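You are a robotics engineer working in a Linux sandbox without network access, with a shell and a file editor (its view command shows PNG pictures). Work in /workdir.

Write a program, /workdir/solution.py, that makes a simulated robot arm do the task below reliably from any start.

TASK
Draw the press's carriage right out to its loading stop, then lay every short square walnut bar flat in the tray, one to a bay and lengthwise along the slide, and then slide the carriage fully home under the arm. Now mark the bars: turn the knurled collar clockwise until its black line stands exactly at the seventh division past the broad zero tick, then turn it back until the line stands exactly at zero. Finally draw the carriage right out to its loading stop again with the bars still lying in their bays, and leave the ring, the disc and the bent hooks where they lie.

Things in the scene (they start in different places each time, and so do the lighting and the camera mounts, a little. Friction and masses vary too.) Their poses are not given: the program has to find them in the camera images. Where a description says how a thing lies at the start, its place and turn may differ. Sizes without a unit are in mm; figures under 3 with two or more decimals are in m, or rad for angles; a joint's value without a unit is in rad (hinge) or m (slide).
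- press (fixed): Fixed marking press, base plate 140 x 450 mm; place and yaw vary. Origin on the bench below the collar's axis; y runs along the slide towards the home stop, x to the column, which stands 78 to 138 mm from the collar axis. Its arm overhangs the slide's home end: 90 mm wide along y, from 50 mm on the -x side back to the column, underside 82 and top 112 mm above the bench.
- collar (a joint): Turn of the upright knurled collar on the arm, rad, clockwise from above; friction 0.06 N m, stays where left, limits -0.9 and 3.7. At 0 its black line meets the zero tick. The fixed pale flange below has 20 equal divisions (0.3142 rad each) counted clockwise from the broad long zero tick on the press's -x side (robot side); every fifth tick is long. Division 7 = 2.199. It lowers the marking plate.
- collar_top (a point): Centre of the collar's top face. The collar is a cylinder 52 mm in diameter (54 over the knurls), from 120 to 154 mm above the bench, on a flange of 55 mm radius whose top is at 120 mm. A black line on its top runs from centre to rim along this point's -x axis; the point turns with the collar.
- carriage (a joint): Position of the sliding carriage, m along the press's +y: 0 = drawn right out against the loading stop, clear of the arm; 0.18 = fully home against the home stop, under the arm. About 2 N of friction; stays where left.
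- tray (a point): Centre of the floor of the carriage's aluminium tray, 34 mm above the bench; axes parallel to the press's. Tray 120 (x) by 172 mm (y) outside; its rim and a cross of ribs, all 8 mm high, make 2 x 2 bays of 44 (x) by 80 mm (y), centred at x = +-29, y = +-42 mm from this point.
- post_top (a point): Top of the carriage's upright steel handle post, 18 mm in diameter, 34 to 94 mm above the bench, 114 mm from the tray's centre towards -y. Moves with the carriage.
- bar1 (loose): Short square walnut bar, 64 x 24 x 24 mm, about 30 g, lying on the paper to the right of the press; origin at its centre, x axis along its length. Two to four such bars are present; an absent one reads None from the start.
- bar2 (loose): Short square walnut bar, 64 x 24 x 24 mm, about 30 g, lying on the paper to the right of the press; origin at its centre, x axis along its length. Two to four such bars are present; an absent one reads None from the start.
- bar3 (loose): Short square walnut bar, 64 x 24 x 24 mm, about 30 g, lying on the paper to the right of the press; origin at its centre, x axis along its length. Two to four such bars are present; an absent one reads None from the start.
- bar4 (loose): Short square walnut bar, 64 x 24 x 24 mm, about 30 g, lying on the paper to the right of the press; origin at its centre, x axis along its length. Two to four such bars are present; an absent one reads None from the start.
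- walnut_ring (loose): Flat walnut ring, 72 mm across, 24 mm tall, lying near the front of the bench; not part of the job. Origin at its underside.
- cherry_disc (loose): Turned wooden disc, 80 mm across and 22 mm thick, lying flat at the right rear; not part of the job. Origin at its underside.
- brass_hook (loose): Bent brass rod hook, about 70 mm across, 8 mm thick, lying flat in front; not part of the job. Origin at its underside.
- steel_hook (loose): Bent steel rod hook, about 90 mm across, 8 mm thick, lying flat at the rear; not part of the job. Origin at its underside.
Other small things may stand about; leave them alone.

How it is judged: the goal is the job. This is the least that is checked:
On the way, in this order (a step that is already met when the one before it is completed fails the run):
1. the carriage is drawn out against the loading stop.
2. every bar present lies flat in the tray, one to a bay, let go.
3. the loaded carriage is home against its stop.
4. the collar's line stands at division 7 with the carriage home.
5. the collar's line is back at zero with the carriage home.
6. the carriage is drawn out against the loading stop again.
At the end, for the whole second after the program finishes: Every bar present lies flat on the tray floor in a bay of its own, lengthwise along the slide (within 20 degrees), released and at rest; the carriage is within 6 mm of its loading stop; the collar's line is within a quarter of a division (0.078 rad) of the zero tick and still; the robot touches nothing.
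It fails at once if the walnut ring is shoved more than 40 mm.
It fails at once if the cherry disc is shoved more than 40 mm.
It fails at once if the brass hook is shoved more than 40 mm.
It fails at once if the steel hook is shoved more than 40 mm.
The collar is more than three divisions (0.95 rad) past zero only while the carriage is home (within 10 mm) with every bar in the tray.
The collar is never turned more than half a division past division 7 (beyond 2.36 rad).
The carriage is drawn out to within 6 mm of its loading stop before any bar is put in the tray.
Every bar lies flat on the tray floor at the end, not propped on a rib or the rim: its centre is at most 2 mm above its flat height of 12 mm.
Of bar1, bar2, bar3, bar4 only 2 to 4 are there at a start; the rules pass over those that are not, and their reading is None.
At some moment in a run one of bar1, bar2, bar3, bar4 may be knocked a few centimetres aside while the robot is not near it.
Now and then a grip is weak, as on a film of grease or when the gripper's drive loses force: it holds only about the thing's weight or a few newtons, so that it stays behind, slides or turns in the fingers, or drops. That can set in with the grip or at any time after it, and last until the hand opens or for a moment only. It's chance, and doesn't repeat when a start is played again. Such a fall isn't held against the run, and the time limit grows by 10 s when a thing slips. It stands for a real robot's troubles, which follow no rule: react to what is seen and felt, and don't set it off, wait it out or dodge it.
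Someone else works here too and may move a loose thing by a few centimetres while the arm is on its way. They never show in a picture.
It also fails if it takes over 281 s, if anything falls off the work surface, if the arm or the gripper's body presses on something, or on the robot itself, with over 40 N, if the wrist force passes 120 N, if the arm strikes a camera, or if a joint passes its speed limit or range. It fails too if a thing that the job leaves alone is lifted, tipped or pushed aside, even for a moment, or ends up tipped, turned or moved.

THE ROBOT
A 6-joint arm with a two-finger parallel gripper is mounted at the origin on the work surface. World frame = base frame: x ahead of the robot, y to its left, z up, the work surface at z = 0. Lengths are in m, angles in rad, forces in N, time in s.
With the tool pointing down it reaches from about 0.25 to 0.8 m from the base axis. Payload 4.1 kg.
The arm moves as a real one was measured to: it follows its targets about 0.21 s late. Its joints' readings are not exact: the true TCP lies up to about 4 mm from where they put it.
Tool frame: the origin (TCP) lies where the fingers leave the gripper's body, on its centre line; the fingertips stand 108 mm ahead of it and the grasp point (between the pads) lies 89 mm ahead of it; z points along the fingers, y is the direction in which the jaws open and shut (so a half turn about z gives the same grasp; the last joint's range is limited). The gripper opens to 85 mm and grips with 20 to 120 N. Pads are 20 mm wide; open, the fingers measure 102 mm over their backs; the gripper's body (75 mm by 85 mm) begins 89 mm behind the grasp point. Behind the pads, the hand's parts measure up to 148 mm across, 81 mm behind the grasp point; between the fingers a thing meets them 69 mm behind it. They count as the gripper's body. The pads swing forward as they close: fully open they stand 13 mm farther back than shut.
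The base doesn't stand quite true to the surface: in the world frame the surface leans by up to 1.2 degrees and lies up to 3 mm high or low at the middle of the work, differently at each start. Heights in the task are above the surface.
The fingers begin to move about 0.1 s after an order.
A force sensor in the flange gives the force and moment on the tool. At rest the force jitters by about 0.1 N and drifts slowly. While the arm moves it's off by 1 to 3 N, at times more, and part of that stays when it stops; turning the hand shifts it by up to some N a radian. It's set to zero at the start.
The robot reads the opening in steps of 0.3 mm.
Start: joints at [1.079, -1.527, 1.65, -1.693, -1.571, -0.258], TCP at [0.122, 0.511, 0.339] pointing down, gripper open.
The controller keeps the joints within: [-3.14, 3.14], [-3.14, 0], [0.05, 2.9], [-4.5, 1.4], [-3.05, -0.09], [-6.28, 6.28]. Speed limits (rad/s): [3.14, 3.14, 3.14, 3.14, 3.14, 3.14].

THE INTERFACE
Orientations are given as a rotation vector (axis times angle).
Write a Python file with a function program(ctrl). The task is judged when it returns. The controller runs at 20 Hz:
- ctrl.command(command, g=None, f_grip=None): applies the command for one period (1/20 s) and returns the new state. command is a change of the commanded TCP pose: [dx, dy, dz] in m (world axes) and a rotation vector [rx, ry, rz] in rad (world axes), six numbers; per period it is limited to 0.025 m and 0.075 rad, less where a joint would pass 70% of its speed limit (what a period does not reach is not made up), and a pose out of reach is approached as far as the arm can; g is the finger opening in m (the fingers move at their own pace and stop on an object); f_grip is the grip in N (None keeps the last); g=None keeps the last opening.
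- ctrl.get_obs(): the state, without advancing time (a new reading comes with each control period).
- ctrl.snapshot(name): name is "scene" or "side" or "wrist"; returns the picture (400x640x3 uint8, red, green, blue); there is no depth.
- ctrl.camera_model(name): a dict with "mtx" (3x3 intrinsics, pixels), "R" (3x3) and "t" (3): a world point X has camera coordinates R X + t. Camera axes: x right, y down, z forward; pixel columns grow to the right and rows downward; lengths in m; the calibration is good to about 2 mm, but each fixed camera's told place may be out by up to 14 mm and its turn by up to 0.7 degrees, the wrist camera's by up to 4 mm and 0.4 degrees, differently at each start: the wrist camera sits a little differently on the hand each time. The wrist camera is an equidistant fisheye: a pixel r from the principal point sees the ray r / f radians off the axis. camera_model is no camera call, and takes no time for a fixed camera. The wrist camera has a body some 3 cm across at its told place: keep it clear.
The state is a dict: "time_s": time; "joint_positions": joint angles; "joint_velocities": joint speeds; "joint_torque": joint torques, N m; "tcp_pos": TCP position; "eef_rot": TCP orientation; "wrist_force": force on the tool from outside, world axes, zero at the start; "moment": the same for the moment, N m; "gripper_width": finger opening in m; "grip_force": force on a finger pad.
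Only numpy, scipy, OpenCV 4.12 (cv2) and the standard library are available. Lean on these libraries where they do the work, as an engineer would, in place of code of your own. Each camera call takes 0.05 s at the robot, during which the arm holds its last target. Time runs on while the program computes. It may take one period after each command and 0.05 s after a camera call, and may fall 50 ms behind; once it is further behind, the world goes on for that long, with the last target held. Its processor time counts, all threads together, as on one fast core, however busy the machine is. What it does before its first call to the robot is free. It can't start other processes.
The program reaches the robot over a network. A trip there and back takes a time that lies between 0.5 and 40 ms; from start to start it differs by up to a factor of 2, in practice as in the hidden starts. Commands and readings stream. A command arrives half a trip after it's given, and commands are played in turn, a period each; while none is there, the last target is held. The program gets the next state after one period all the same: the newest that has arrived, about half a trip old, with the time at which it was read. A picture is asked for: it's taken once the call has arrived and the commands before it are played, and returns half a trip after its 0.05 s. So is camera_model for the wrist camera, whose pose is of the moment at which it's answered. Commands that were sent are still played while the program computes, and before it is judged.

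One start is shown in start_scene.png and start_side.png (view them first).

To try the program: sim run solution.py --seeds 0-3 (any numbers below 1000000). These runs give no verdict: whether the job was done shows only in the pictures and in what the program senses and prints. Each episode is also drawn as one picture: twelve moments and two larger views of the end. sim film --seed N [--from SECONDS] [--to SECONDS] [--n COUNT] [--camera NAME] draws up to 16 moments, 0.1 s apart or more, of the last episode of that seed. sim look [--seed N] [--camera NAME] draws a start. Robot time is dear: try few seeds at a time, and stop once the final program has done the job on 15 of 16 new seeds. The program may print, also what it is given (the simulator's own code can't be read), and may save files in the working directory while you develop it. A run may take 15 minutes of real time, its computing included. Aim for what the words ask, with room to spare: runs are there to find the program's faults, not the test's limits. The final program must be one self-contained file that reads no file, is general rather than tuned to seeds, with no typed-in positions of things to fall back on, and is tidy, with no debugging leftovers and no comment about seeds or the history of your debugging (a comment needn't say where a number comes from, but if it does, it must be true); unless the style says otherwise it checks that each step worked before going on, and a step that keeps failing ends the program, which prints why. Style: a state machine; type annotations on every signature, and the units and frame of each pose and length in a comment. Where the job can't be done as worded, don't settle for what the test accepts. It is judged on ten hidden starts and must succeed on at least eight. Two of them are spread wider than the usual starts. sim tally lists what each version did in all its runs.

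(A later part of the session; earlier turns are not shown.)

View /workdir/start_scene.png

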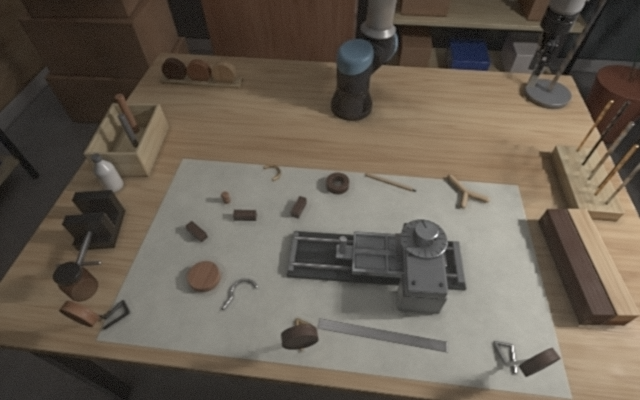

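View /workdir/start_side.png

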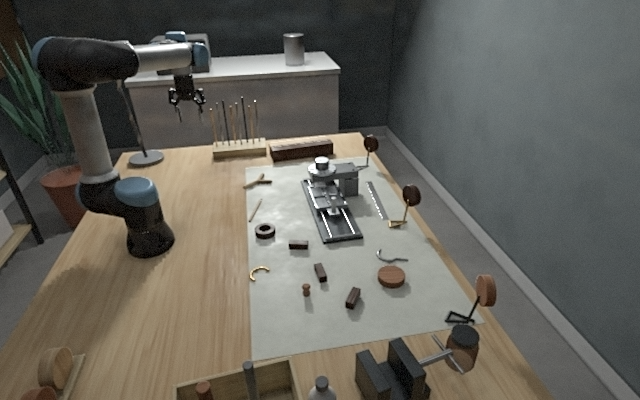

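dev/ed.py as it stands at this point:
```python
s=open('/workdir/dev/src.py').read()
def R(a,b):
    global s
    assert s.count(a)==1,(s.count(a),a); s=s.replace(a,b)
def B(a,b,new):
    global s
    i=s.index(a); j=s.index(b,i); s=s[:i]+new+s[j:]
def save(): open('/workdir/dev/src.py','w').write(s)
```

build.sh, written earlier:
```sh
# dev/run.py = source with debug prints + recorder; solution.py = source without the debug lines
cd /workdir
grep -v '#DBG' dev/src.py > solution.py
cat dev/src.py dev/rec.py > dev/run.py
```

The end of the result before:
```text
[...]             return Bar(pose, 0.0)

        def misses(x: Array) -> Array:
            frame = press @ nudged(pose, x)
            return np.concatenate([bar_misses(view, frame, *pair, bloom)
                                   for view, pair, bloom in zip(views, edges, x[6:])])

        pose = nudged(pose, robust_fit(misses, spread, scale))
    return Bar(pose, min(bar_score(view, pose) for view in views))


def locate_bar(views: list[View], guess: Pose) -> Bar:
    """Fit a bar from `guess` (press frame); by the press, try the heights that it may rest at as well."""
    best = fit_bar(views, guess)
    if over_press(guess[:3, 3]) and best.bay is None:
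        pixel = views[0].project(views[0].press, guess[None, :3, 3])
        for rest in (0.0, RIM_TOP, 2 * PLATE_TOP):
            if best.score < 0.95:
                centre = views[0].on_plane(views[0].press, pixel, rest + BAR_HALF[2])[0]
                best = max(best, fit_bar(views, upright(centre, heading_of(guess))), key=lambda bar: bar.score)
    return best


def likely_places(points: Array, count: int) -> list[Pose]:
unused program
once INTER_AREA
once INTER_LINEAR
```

```bash
cd /workdir; cat > dev/e6.py <<'E'
from ed import *
R("GRIP_HEIGHT = 0.0105 ","GRIP_HEIGHT = 0.0115 ")
R("arm, opening = self.arm, 0.05\n","arm, opening, touch = self.arm, 0.05, None\n")
R("t=arm.feel(way, 0.010, 0.006, 6.0)","touch = arm.feel(way, 0.010, 0.006, 6.0)")
R("None if t is None else (t[1]-POST_Y)*1e3","touch")
R("return abs(self.carriage - goal) < 0.0025","return abs(self.carriage - goal) < (0.002 if touch is None else 0.0035)")
R("says whether it is seen there.","says whether it is seen there.\n\n        A little more is allowed for the pictures' error if the stop was felt.\n        ")
R("if self.carriage > 0.003:","if self.carriage > 0.0035:")
R('''    light, around = (np.median(sample(view.tones[0], pixels)) for pixels in (inside, view.project(frame, 1.5 * outline)))
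    if not over_press(pose[:3, 3]) and light > around - 0.1:
''','''    light, around = (np.median(sample(view.tones[0], pixels))
                     for pixels in (inside, view.project(frame, 1.5 * outline)))
    if not over_press(pose[:3, 3]) and light > around - 0.1:        # a bar is darker than the paper and the bench
''')
R('''"""The state machine. Each step checks its result and gives the next state."""''','''"""The state machine. Each step checks its result and gives the next state.

    Once the press is found, all poses, points and heights in the steps are in m, in the press frame.
    """''')
R('''"""Whether its whole outline fits, as that of nothing else on the bench does."""''','''"""Whether nearly all of its outline fits."""''')
R("less is asked on the press, where no other wood lies.","less is asked over the press, where it may lie askew.")
R("        self.placings = 0\n        self.bench_clear = False\n","        self.placings = 0\n        self.bench_clear = False            # a survey since the last pick found no loose bar\n")
R("    step, size = 0.00125, 46\n","    step, size = 0.00125, 46        # m a cell; cells from the dial's centre to the pattern's edge\n")
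R("    step, reach = 0.002, 24\n","    step, reach = 0.002, 24         # m a cell; cells from the pattern's centre to its edge\n")
R("    step, half, press = 0.001, 70, views[0].press\n","    step, half = 0.001, 70          # m a cell; cells from the bar's centre to the edge of the map\n    press = views[0].press\n")
R("        rise, lean = 0.0005, 0.002\n","        rise, lean = 0.0005, 0.002      # m and rad by which it may leave the guessed height and level\n")
R("    link = 0.057\n","    link = 0.057        # m\n")
save()
E
cd dev; python3 e6.py; cd ..; sh dev/build.sh; awk 'length>120{print FILENAME": "FNR}' solution.py; grep -n 'DBG\|print(' solution.py; sim run solution.py --seeds 100-103
```

```text
958:        print(f"{self.arm.state['time_s']:5.1f} s {self.state.name}: {text}")
seed 100: ran (136.07 s, 1.53 s of it while the program computed)
  peaks (forces smoothed over 0.04 s; joint_speed as a share of its limit): {'wrist_N': 31.98, 'joint_speed': 0.49}; upsets: ['bar3 knocked at 8.1 s']
  printed:
     15.6 s FIND_CARRIAGE: press at [0.516 0.216] m, fitted to 0.17 pixels
     26.1 s DRAW_OUT: carriage at -0.0 mm
     31.0 s SURVEY: loose bars: 3
     48.2 s CHECK_TRAY: bays filled: 1
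     64.5 s CHECK_TRAY: bays filled: 2
     81.1 s CHECK_TRAY: bays filled: 3
     86.2 s SURVEY: loose bars: 0
     88.8 s CHECK_TRAY: bays filled: 3
     99.9 s PUSH_HOME: carriage at 179.5 mm
    112.2 s TURN_TO_MARK: line at division 6.99
    119.8 s TURN_TO_ZERO: line at division 0.00
    134.4 s DRAW_OUT: carriage at 0.0 mm
    134.7 s CHECK_TRAY: bays filled: 3
    134.7 s DONE: the bars are marked and the carriage is drawn out
seed 101: ran (144.02 s, 1.49 s of it while the program computed)
  peaks (forces smoothed over 0.04 s; joint_speed as a share of its limit): {'wrist_N': 22.42, 'joint_speed': 0.5}; upsets: ['bar1 knocked at 30.4 s']
  printed:
     15.8 s FIND_CARRIAGE: press at [0.662 0.189] m, fitted to 0.14 pixels
     25.4 s DRAW_OUT: carriage at 0.1 mm
     30.5 s SURVEY: loose bars: 4
     47.5 s CHECK_TRAY: bays filled: 1
     64.3 s CHECK_TRAY: bays filled: 2
     80.8 s CHECK_TRAY: bays filled: 3
     97.3 s CHECK_TRAY: bays filled: 4
    108.6 s PUSH_HOME: carriage at 179.5 mm
    120.2 s TURN_TO_MARK: line at division 7.00
    127.7 s TURN_TO_ZERO: line at division -0.00
    142.3 s DRAW_OUT: carriage at 0.3 mm
    142.6 s CHECK_TRAY: bays filled: 4
    142.6 s DONE: the bars are marked and the carriage is drawn out
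seed 102: ran (138.69 s, 1.39 s of it while the program computed)
  peaks (forces smoothed over 0.04 s; joint_speed as a share of its limit): {'wrist_N': 17.5, 'joint_speed': 0.4}; upsets: ['bar3 knocked at 10.8 s', 'bar2 was moved 26 mm at 31.7 s']
  printed:
     14.9 s FIND_CARRIAGE: press at [0.592 0.373] m, fitted to 0.13 pixels
     25.1 s DRAW_OUT: carriage at -0.9 mm
     30.4 s SURVEY: loose bars: 3
     47.3 s CHECK_TRAY: bays filled: 1
     65.1 s CHECK_TRAY: bays filled: 2
     82.7 s CHECK_TRAY: bays filled: 3
     88.1 s SURVEY: loose bars: 0
     91.2 s CHECK_TRAY: bays filled: 3
    102.2 s PUSH_HOME: carriage at 179.2 mm
    114.8 s TURN_TO_MARK: line at division 7.00
    122.4 s TURN_TO_ZERO: line at division -0.00
    137.1 s DRAW_OUT: carriage at -0.9 mm
    137.3 s CHECK_TRAY: bays filled: 3
    137.3 s DONE: the bars are marked and the carriage is drawn out
seed 103: ran (148.98 s, 1.26 s of it while the program computed)
  peaks (forces smoothed over 0.04 s; joint_speed as a share of its limit): {'wrist_N': 18.18, 'joint_speed': 0.52}; upsets: ['bar3 knocked at 23.4 s', 'bar1 was moved 18 mm at 34.3 s']
  printed:
     15.5 s FIND_CARRIAGE: press at [0.686 0.127] m, fitted to 0.15 pixels
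     25.9 s DRAW_OUT: carriage at 0.5 mm
     31.1 s SURVEY: loose bars: 4
     48.0 s CHECK_TRAY: bays filled: 1
     65.4 s CHECK_TRAY: bays filled: 2
     82.4 s CHECK_TRAY: bays filled: 3
     99.4 s CHECK_TRAY: bays filled: 4
    110.6 s PUSH_HOME: carriage at 179.8 mm
    125.2 s TURN_TO_MARK: line at division 7.00
    132.7 s TURN_TO_ZERO: line at division -0.02
    147.3 s DRAW_OUT: carriage at 0.5 mm
    147.6 s CHECK_TRAY: bays filled: 4
    147.6 s DONE: the bars are marked and the carriage is drawn out
seed 100 drawn, picture: /workdir/pics/film_33_100.png
seed 101 drawn, picture: /workdir/pics/film_33_101.png
seed 102 drawn, picture: /workdir/pics/film_33_102.png
seed 103 drawn, picture: /workdir/pics/film_33_103.png
4 run
```

```bash
cd /workdir; sim run solution.py --seeds 104-107 > o2.txt; grep -v 'FIND_CARR\|printed\|bays filled' o2.txt; python3 - <<'E'
import cv2,numpy as np,glob
ims=[]
for s in range(100,108):
    im=cv2.imread(glob.glob(f'pics/film_*_{s}.png')[0]); b=im[675:]; a=cv2.resize(im[:225,:300],(600,450)); r=np.hstack([a,b]); cv2.putText(r,str(s),(5,60),0,1.2,(0,255,255),2); ims.append(cv2.resize(r,None,fx=.55,fy=.55,interpolation=cv2.INTER_AREA))
cv2.imwrite('m.png',np.hstack([np.vstack(ims[:4]),np.vstack(ims[4:])]))
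E
```

View /workdir/m.png

```text
seed 104: ran (120.45 s, 1.31 s of it while the program computed)
  peaks (forces smoothed over 0.04 s; joint_speed as a share of its limit): {'wrist_N': 21.89, 'joint_speed': 0.4}; upsets: ['bar1 knocked at 29.1 s']
     25.6 s DRAW_OUT: carriage at -0.2 mm
     30.6 s SURVEY: loose bars: 3
     70.8 s SURVEY: loose bars: 0
     84.7 s PUSH_HOME: carriage at 179.4 mm
     96.6 s TURN_TO_MARK: line at division 7.00
    104.2 s TURN_TO_ZERO: line at division 0.01
    118.8 s DRAW_OUT: carriage at -0.3 mm
    119.1 s DONE: the bars are marked and the carriage is drawn out
seed 105: ran (122.62 s, 0.77 s of it while the program computed)
  peaks (forces smoothed over 0.04 s; joint_speed as a share of its limit): {'wrist_N': 21.16, 'joint_speed': 0.43}; upsets: ['bar1 knocked at 29.1 s', 'bar1 was moved 29 mm at 31.5 s']
     25.1 s DRAW_OUT: carriage at -1.0 mm
     30.2 s SURVEY: loose bars: 2
     70.5 s SURVEY: loose bars: 0
     84.5 s PUSH_HOME: carriage at 179.1 mm
     98.8 s TURN_TO_MARK: line at division 7.00
    106.3 s TURN_TO_ZERO: line at division -0.00
    121.0 s DRAW_OUT: carriage at -1.1 mm
    121.2 s DONE: the bars are marked and the carriage is drawn out
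seed 106: ran (122.38 s, 0.98 s of it while the program computed)
  peaks (forces smoothed over 0.04 s; joint_speed as a share of its limit): {'wrist_N': 18.14, 'joint_speed': 0.39}; upsets: ['bar3 knocked at 45.1 s']
     26.5 s DRAW_OUT: carriage at 0.5 mm
     31.5 s SURVEY: loose bars: 2
     70.6 s SURVEY: loose bars: 0
     84.3 s PUSH_HOME: carriage at 179.8 mm
     98.7 s TURN_TO_MARK: line at division 7.00
    106.3 s TURN_TO_ZERO: line at division 0.01
    120.8 s DRAW_OUT: carriage at 0.5 mm
    121.0 s DONE: the bars are marked and the carriage is drawn out
seed 107: ran (177.69 s, 1.81 s of it while the program computed)
  peaks (forces smoothed over 0.04 s; joint_speed as a share of its limit): {'wrist_N': 24.54, 'joint_speed': 0.48}; upsets: ['bar2 knocked at 51.3 s']
     25.0 s DRAW_OUT: carriage at 0.1 mm
     30.3 s SURVEY: loose bars: 4
     56.2 s PLACE: the bar slipped from the fingers
     67.5 s PLACE: the bar slipped from the fingers
     94.1 s SURVEY: loose bars: 2
    139.3 s PUSH_HOME: carriage at 179.6 mm
    153.9 s TURN_TO_MARK: line at division 7.00
    161.4 s TURN_TO_ZERO: line at division -0.00
    176.0 s DRAW_OUT: carriage at 0.1 mm
    176.3 s DONE: the bars are marked and the carriage is drawn out
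seed 104 drawn, picture: /workdir/pics/film_37_104.png
seed 105 drawn, picture: /workdir/pics/film_37_105.png
seed 106 drawn, picture: /workdir/pics/film_37_106.png
seed 107 drawn, picture: /workdir/pics/film_37_107.png
4 run
```

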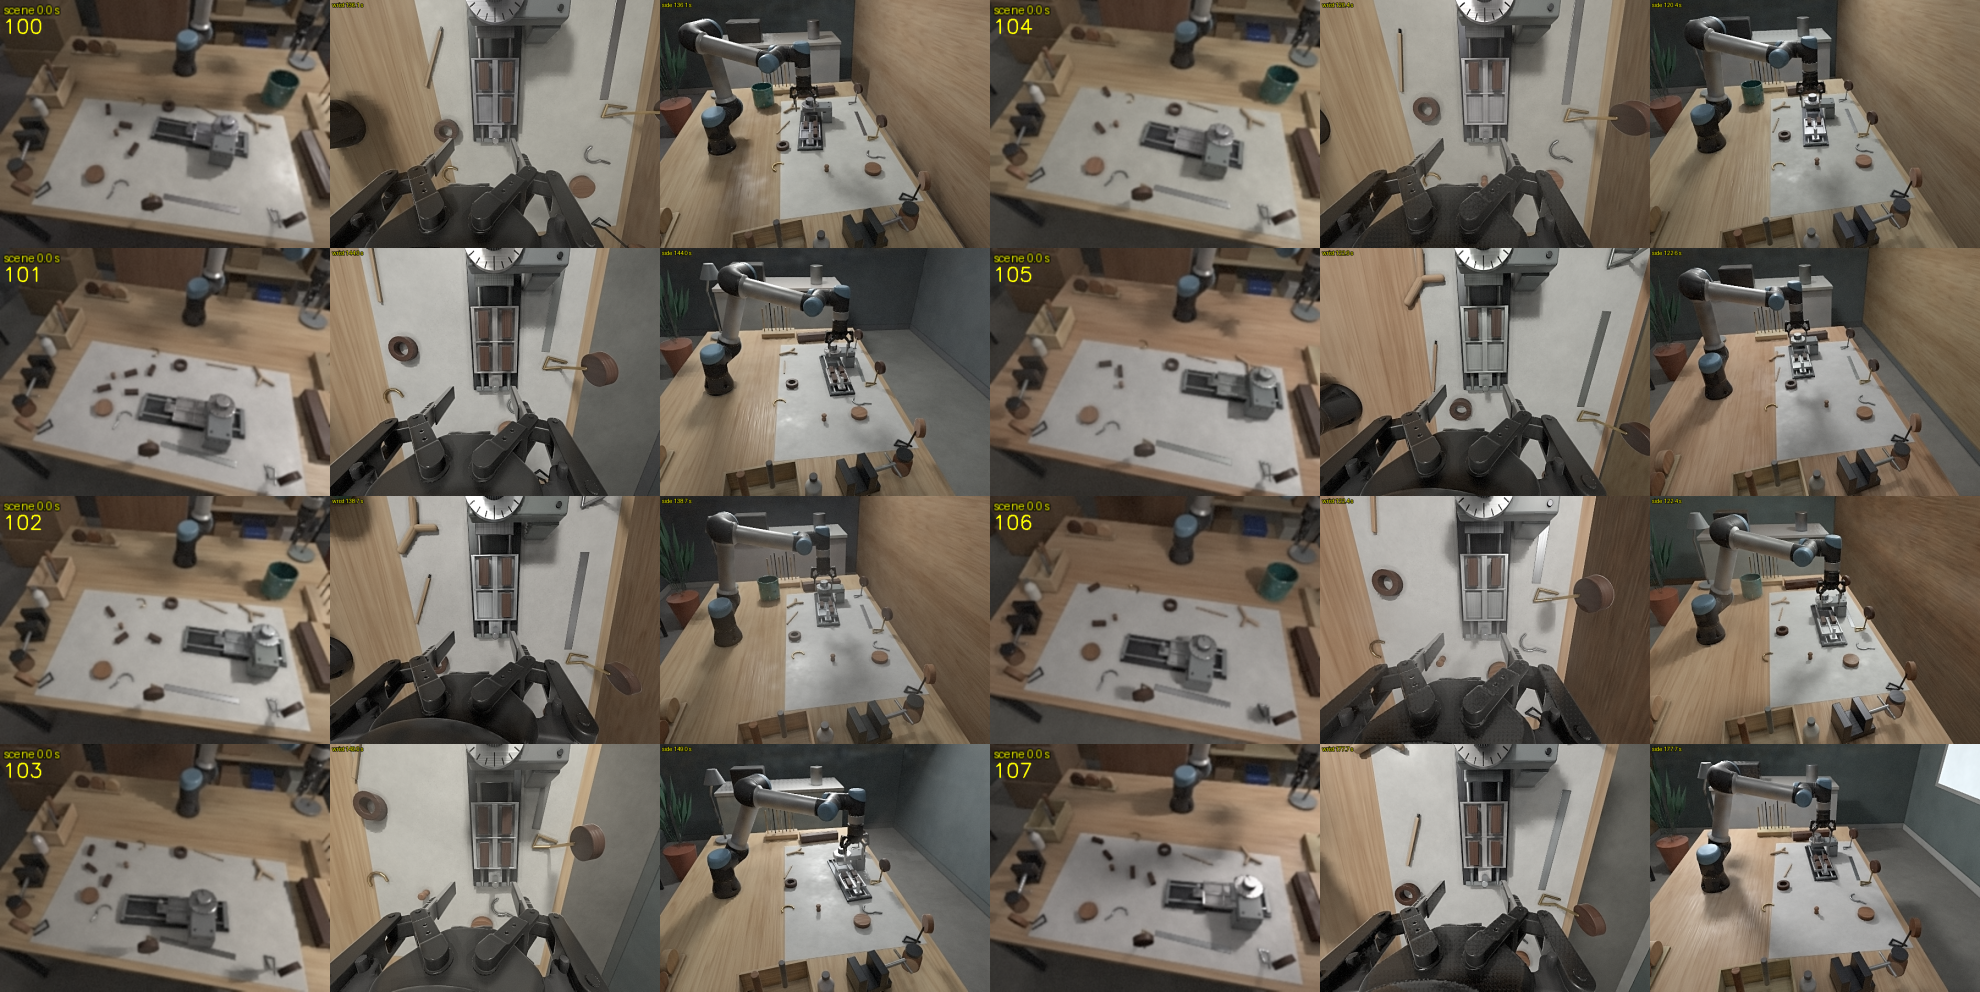

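```bash
cd /workdir; sim run solution.py --seeds 108-111 > o3.txt; grep -v 'printed\|bays filled\|drawn, p' o3.txt
```

```text
seed 108: ran (162.2 s, 1.88 s of it while the program computed)
  peaks (forces smoothed over 0.04 s; joint_speed as a share of its limit): {'wrist_N': 27.05, 'joint_speed': 0.4}; upsets: ['bar1 was moved 27 mm at 14.3 s', 'bar2 knocked at 62.8 s']
     15.1 s FIND_CARRIAGE: press at [0.546 0.316] m, fitted to 0.14 pixels
     24.6 s DRAW_OUT: carriage at -0.5 mm
     29.7 s SURVEY: loose bars: 4
    123.7 s PUSH_HOME: carriage at 179.6 mm
    138.3 s TURN_TO_MARK: line at division 7.00
    145.8 s TURN_TO_ZERO: line at division -0.00
    160.5 s DRAW_OUT: carriage at -0.5 mm
    160.8 s DONE: the bars are marked and the carriage is drawn out
seed 109: ran (123.05 s, 1.34 s of it while the program computed)
  peaks (forces smoothed over 0.04 s; joint_speed as a share of its limit): {'wrist_N': 22.81, 'joint_speed': 0.49}
     15.6 s FIND_CARRIAGE: press at [0.487 0.285] m, fitted to 0.16 pixels
     25.6 s DRAW_OUT: carriage at -0.7 mm
     30.6 s SURVEY: loose bars: 2
     71.0 s SURVEY: loose bars: 0
     84.9 s PUSH_HOME: carriage at 179.2 mm
     99.2 s TURN_TO_MARK: line at division 7.01
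    106.8 s TURN_TO_ZERO: line at division 0.02
    121.4 s DRAW_OUT: carriage at -0.7 mm
    121.7 s DONE: the bars are marked and the carriage is drawn out
seed 110: ran (152.41 s, 1.94 s of it while the program computed)
  peaks (forces smoothed over 0.04 s; joint_speed as a share of its limit): {'wrist_N': 17.5, 'joint_speed': 0.48}; upsets: ['bar3 knocked at 48.8 s']
     15.9 s FIND_CARRIAGE: press at [0.629 0.267] m, fitted to 0.15 pixels
     25.4 s DRAW_OUT: carriage at -0.4 mm
     30.5 s SURVEY: loose bars: 3
     56.4 s PLACE: the bar slipped from the fingers
     81.1 s SURVEY: loose bars: 1
    103.0 s SURVEY: loose bars: 0
    116.8 s PUSH_HOME: carriage at 179.4 mm
    128.5 s TURN_TO_MARK: line at division 7.00
    136.0 s TURN_TO_ZERO: line at division 0.00
    150.7 s DRAW_OUT: carriage at -0.4 mm
    151.0 s DONE: the bars are marked and the carriage is drawn out
seed 111: ran (148.83 s, 1.35 s of it while the program computed)
  peaks (forces smoothed over 0.04 s; joint_speed as a share of its limit): {'wrist_N': 27.86, 'joint_speed': 0.46}; upsets: ['bar1 knocked at 12.8 s']
     15.6 s FIND_CARRIAGE: press at [0.466 0.269] m, fitted to 0.15 pixels
     25.8 s DRAW_OUT: carriage at -0.3 mm
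     30.8 s SURVEY: loose bars: 4
    110.7 s PUSH_HOME: carriage at 179.5 mm
    125.3 s TURN_TO_MARK: line at division 7.00
    132.5 s TURN_TO_ZERO: line at division 0.00
    147.1 s DRAW_OUT: carriage at -0.3 mm
    147.4 s DONE: the bars are marked and the carriage is drawn out
4 run
```

```bash
cd /workdir; sim run solution.py --seeds 112-115 > o4.txt; grep -v 'printed\|bays filled\|drawn, p' o4.txt; grep 'filled' o3.txt | head -6; python3 - <<'E'
import cv2,numpy as np,glob
ims=[]
for s in range(108,116):
    im=cv2.imread(glob.glob(f'pics/film_*_{s}.png')[0]); b=im[675:]; a=cv2.resize(im[:225,:300],(600,450)); r=np.hstack([a,b]); cv2.putText(r,str(s),(5,60),0,1.2,(0,255,255),2); ims.append(cv2.resize(r,None,fx=.55,fy=.55,interpolation=cv2.INTER_AREA))
cv2.imwrite('m.png',np.hstack([np.vstack(ims[:4]),np.vstack(ims[4:])]))
# start against end, scene camera
o=[]
for s in range(100,116):
    im=cv2.imread(glob.glob(f'pics/film_*_{s}.png')[0]); a=im[:225,:300][80:190,40:280].astype(float); b=im[450:675,900:][80:190,40:280].astype(float)
    r=cv2.resize(np.stack([b.mean(2),b.mean(2),a.mean(2)],-1).clip(0,255).astype('u1'),None,fx=2,fy=2,interpolation=cv2.INTER_CUBIC); cv2.putText(r,str(s),(5,20),0,.6,(0,255,255),2); o.append(r)
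cv2.imwrite('m1.png',np.vstack([np.hstack(o[i:i+4]) for i in range(0,16,4)]))
E
sim tally
```

View /workdir/m.png

View /workdir/m1.png

```text
seed 112: ran (137.14 s, 1.1 s of it while the program computed)
  peaks (forces smoothed over 0.04 s; joint_speed as a share of its limit): {'wrist_N': 22.02, 'joint_speed': 0.44}; upsets: ['bar2 knocked at 55.6 s']
     15.6 s FIND_CARRIAGE: press at [0.628 0.286] m, fitted to 0.13 pixels
     24.9 s DRAW_OUT: carriage at -0.3 mm
     30.0 s SURVEY: loose bars: 3
     86.9 s SURVEY: loose bars: 0
    100.9 s PUSH_HOME: carriage at 179.4 mm
    113.4 s TURN_TO_MARK: line at division 7.00
    120.9 s TURN_TO_ZERO: line at division -0.00
    135.5 s DRAW_OUT: carriage at -0.3 mm
    135.8 s DONE: the bars are marked and the carriage is drawn out
seed 113: ran (119.49 s, 1.28 s of it while the program computed)
  peaks (forces smoothed over 0.04 s; joint_speed as a share of its limit): {'wrist_N': 32.93, 'joint_speed': 0.4}
     15.6 s FIND_CARRIAGE: press at [0.477 0.27 ] m, fitted to 0.14 pixels
     25.4 s DRAW_OUT: carriage at -0.3 mm
     30.3 s SURVEY: loose bars: 2
     70.3 s SURVEY: loose bars: 0
     84.1 s PUSH_HOME: carriage at 179.3 mm
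     95.6 s TURN_TO_MARK: line at division 7.00
    103.1 s TURN_TO_ZERO: line at division -0.01
    117.8 s DRAW_OUT: carriage at -0.3 mm
    118.1 s DONE: the bars are marked and the carriage is drawn out
seed 114: ran (136.98 s, 0.92 s of it while the program computed)
  peaks (forces smoothed over 0.04 s; joint_speed as a share of its limit): {'wrist_N': 23.67, 'joint_speed': 0.4}; upsets: ['bar2 knocked at 8.9 s']
     15.1 s FIND_CARRIAGE: press at [0.609 0.325] m, fitted to 0.15 pixels
     25.1 s DRAW_OUT: carriage at -0.4 mm
     30.2 s SURVEY: loose bars: 2
     56.8 s PLACE: the bar slipped from the fingers
     64.5 s SURVEY: loose bars: 1
     87.1 s SURVEY: loose bars: 0
    101.0 s PUSH_HOME: carriage at 179.5 mm
    113.3 s TURN_TO_MARK: line at division 7.00
    120.8 s TURN_TO_ZERO: line at division 0.03
    135.3 s DRAW_OUT: carriage at -0.4 mm
    135.6 s DONE: the bars are marked and the carriage is drawn out
seed 115: ran (136.04 s, 1.41 s of it while the program computed)
  peaks (forces smoothed over 0.04 s; joint_speed as a share of its limit): {'wrist_N': 32.09, 'joint_speed': 0.4}; upsets: ['bar1 knocked at 34.2 s']
     15.1 s FIND_CARRIAGE: press at [0.508 0.162] m, fitted to 0.16 pixels
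     24.2 s DRAW_OUT: carriage at 0.0 mm
     28.9 s SURVEY: loose bars: 3
     84.0 s SURVEY: loose bars: 0
     97.7 s PUSH_HOME: carriage at 179.6 mm
    112.3 s TURN_TO_MARK: line at division 7.01
    119.8 s TURN_TO_ZERO: line at division -0.01
    134.4 s DRAW_OUT: carriage at 0.0 mm
    134.7 s DONE: the bars are marked and the carriage is drawn out
4 run
     46.5 s CHECK_TRAY: bays filled: 1
     63.0 s CHECK_TRAY: bays filled: 1
     77.1 s CHECK_TRAY: bays filled: 2
     94.7 s CHECK_TRAY: bays filled: 3
    112.5 s CHECK_TRAY: bays filled: 4
    160.8 s CHECK_TRAY: bays filled: 4
version 1, dev/p0.py: 1 runs, on seeds 1; peak wrist force 0 N, highest fall 0 mm, largest shift of a thing to be left alone 0 mm
version 2, dev/p1.py: 12 runs, on seeds 0-11; peak wrist force 0 N, highest fall 0 mm, largest shift of a thing to be left alone 0 mm
version 3, dev/p2.py: 2 runs, on seeds 1,6; peak wrist force 1 N, highest fall 0 mm, largest shift of a thing to be left alone 0 mm
version 4, dev/run.py: 1 runs, on seeds 1; peak wrist force 19 N, highest fall 0 mm, largest shift of a thing to be left alone 0 mm
version 5, dev/run.py: 3 runs, on seeds 5-6,10; peak wrist force 26 N, highest fall 0 mm, largest shift of a thing to be left alone 0 mm
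version 6, dev/run_inj.py: 1 runs, on seeds 2; peak wrist force 120 N, highest fall 57 mm, largest shift of a thing to be left alone 4 mm
version 7, dev/run_inj.py: 1 runs, on seeds 2; peak wrist force 28 N, highest fall 76 mm, largest shift of a thing to be left alone 1 mm
version 8, dev/run.py: 4 runs, on seeds 5,20-22; peak wrist force 122 N, highest fall 0 mm, largest shift of a thing to be left alone 0 mm
version 9, dev/run.py: 4 runs, on seeds 21,23-25; peak wrist force 28 N, highest fall 0 mm, largest shift of a thing to be left alone 0 mm
version 10, solution.py as it stands: 16 runs, on seeds 100-115; peak wrist force 33 N, highest fall 58 mm, largest shift of a thing to be left alone 0 mm
```

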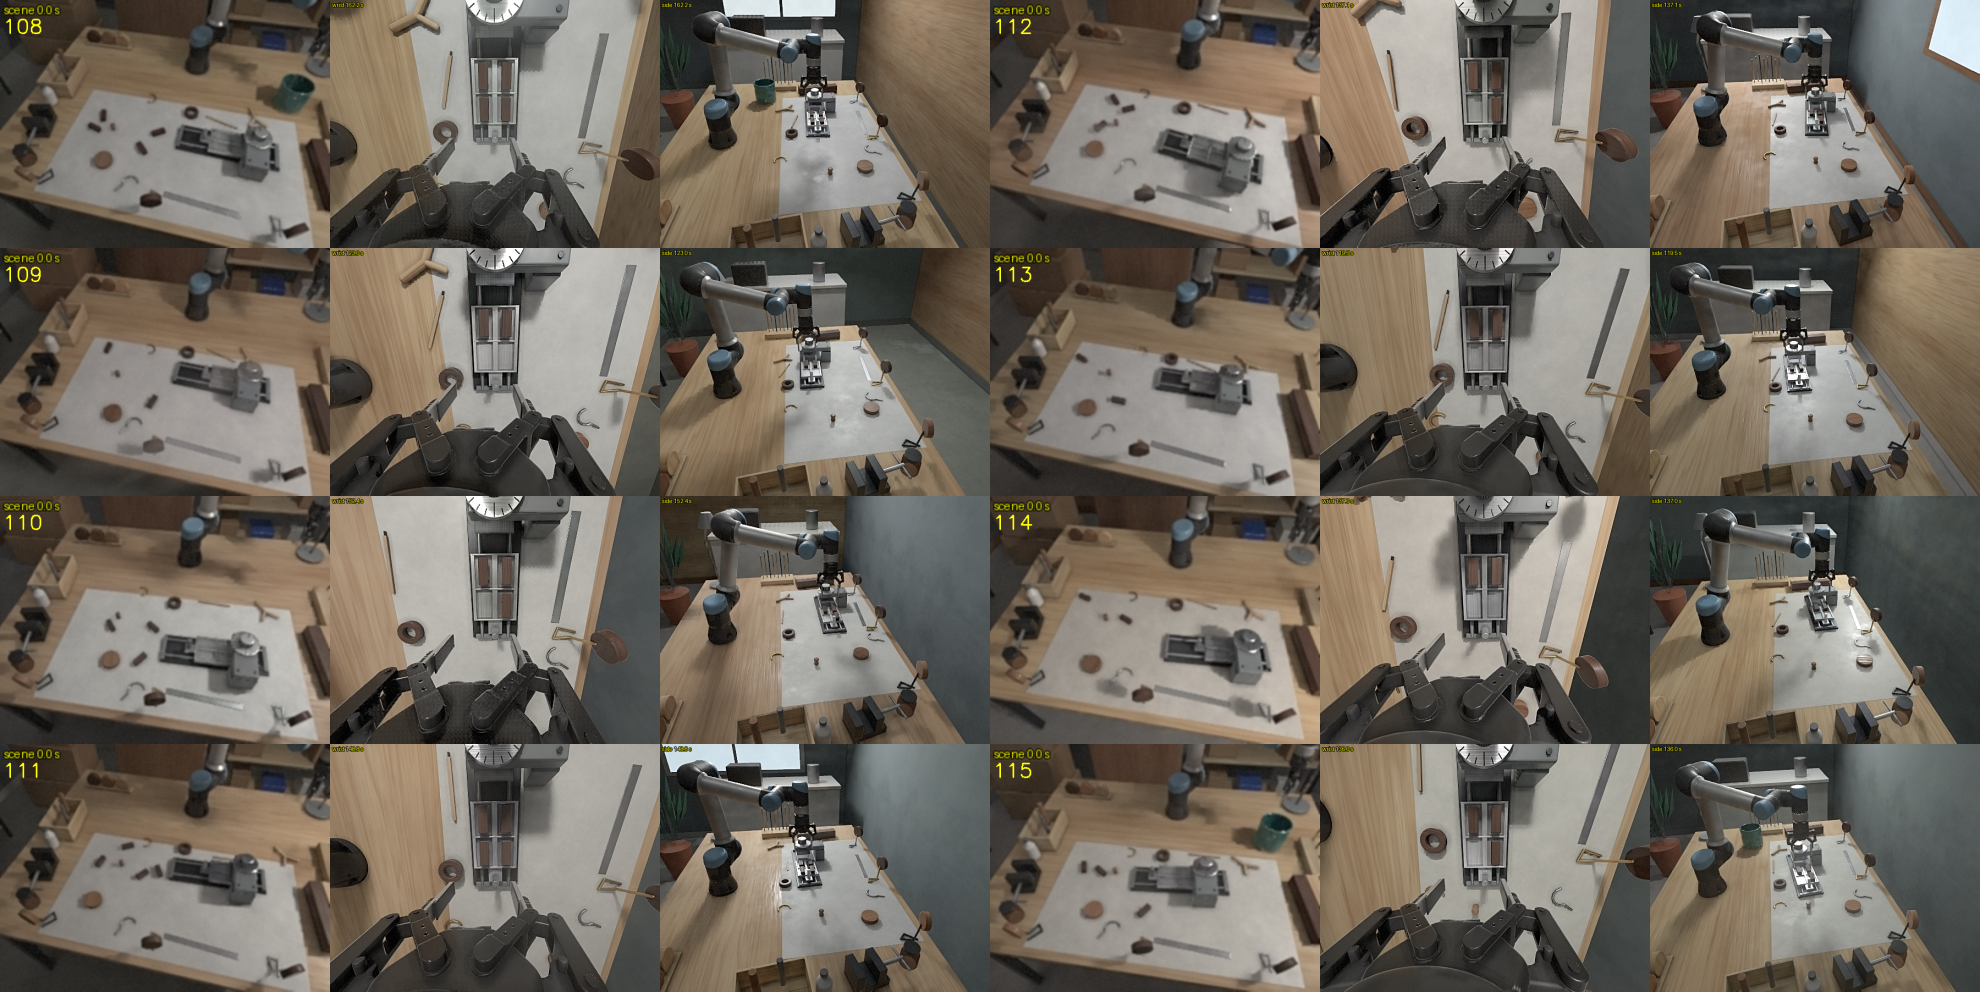

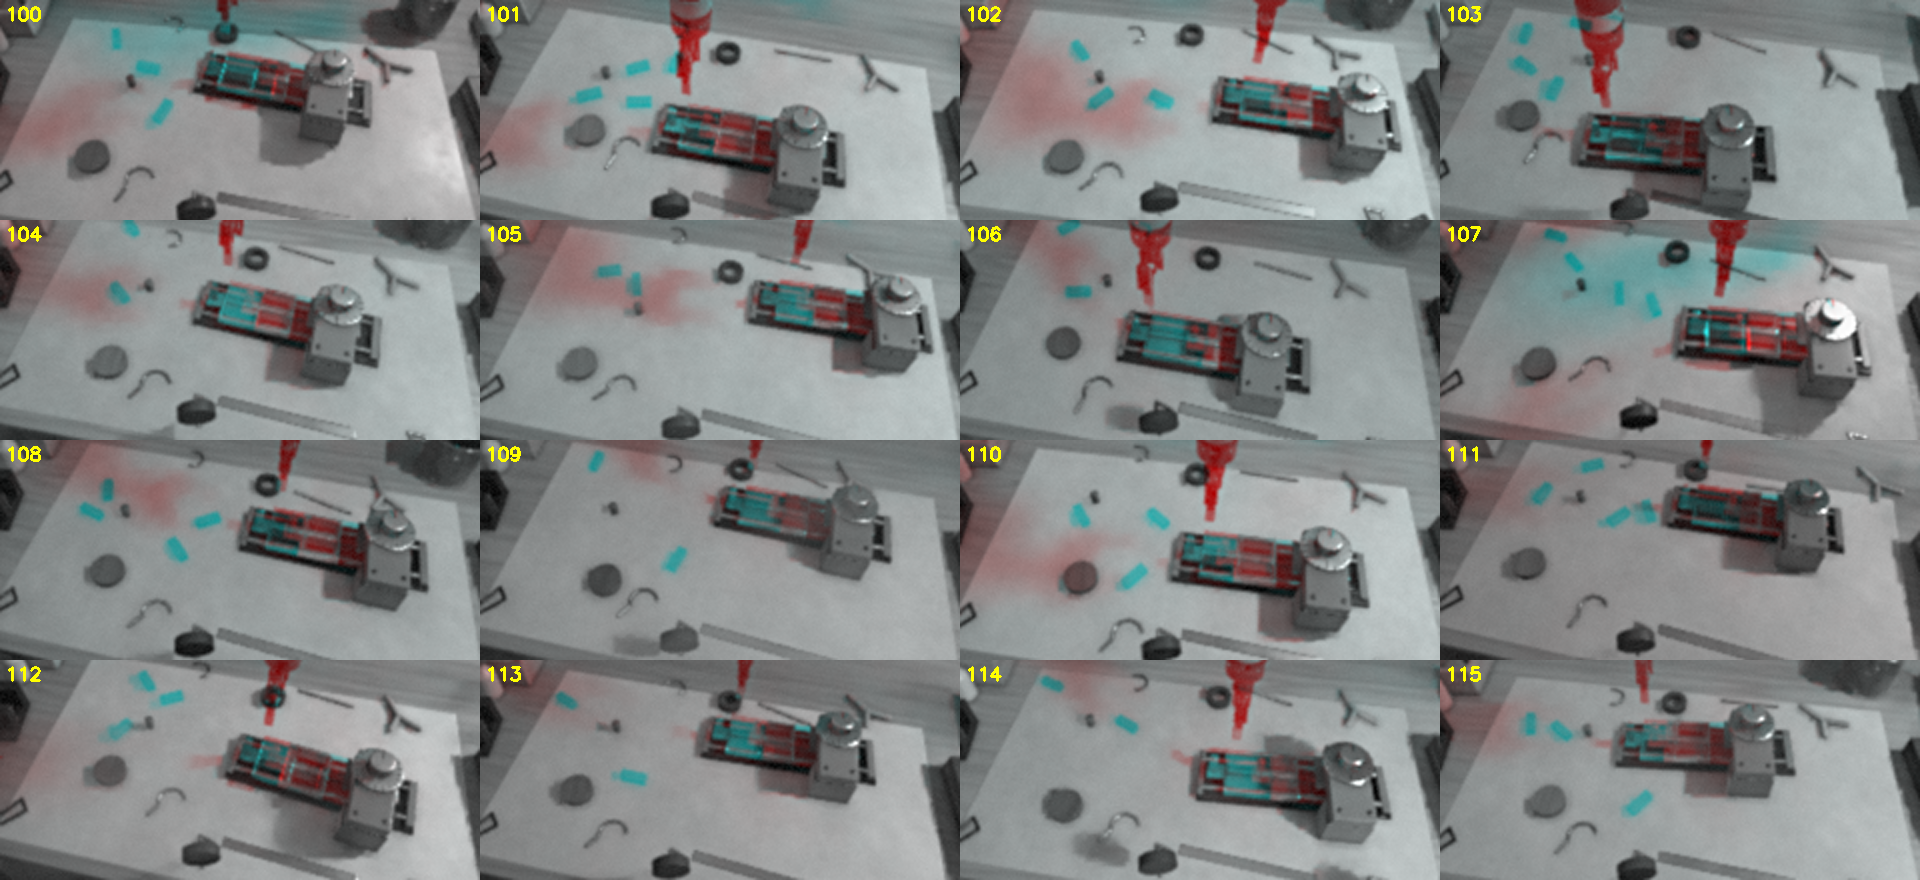

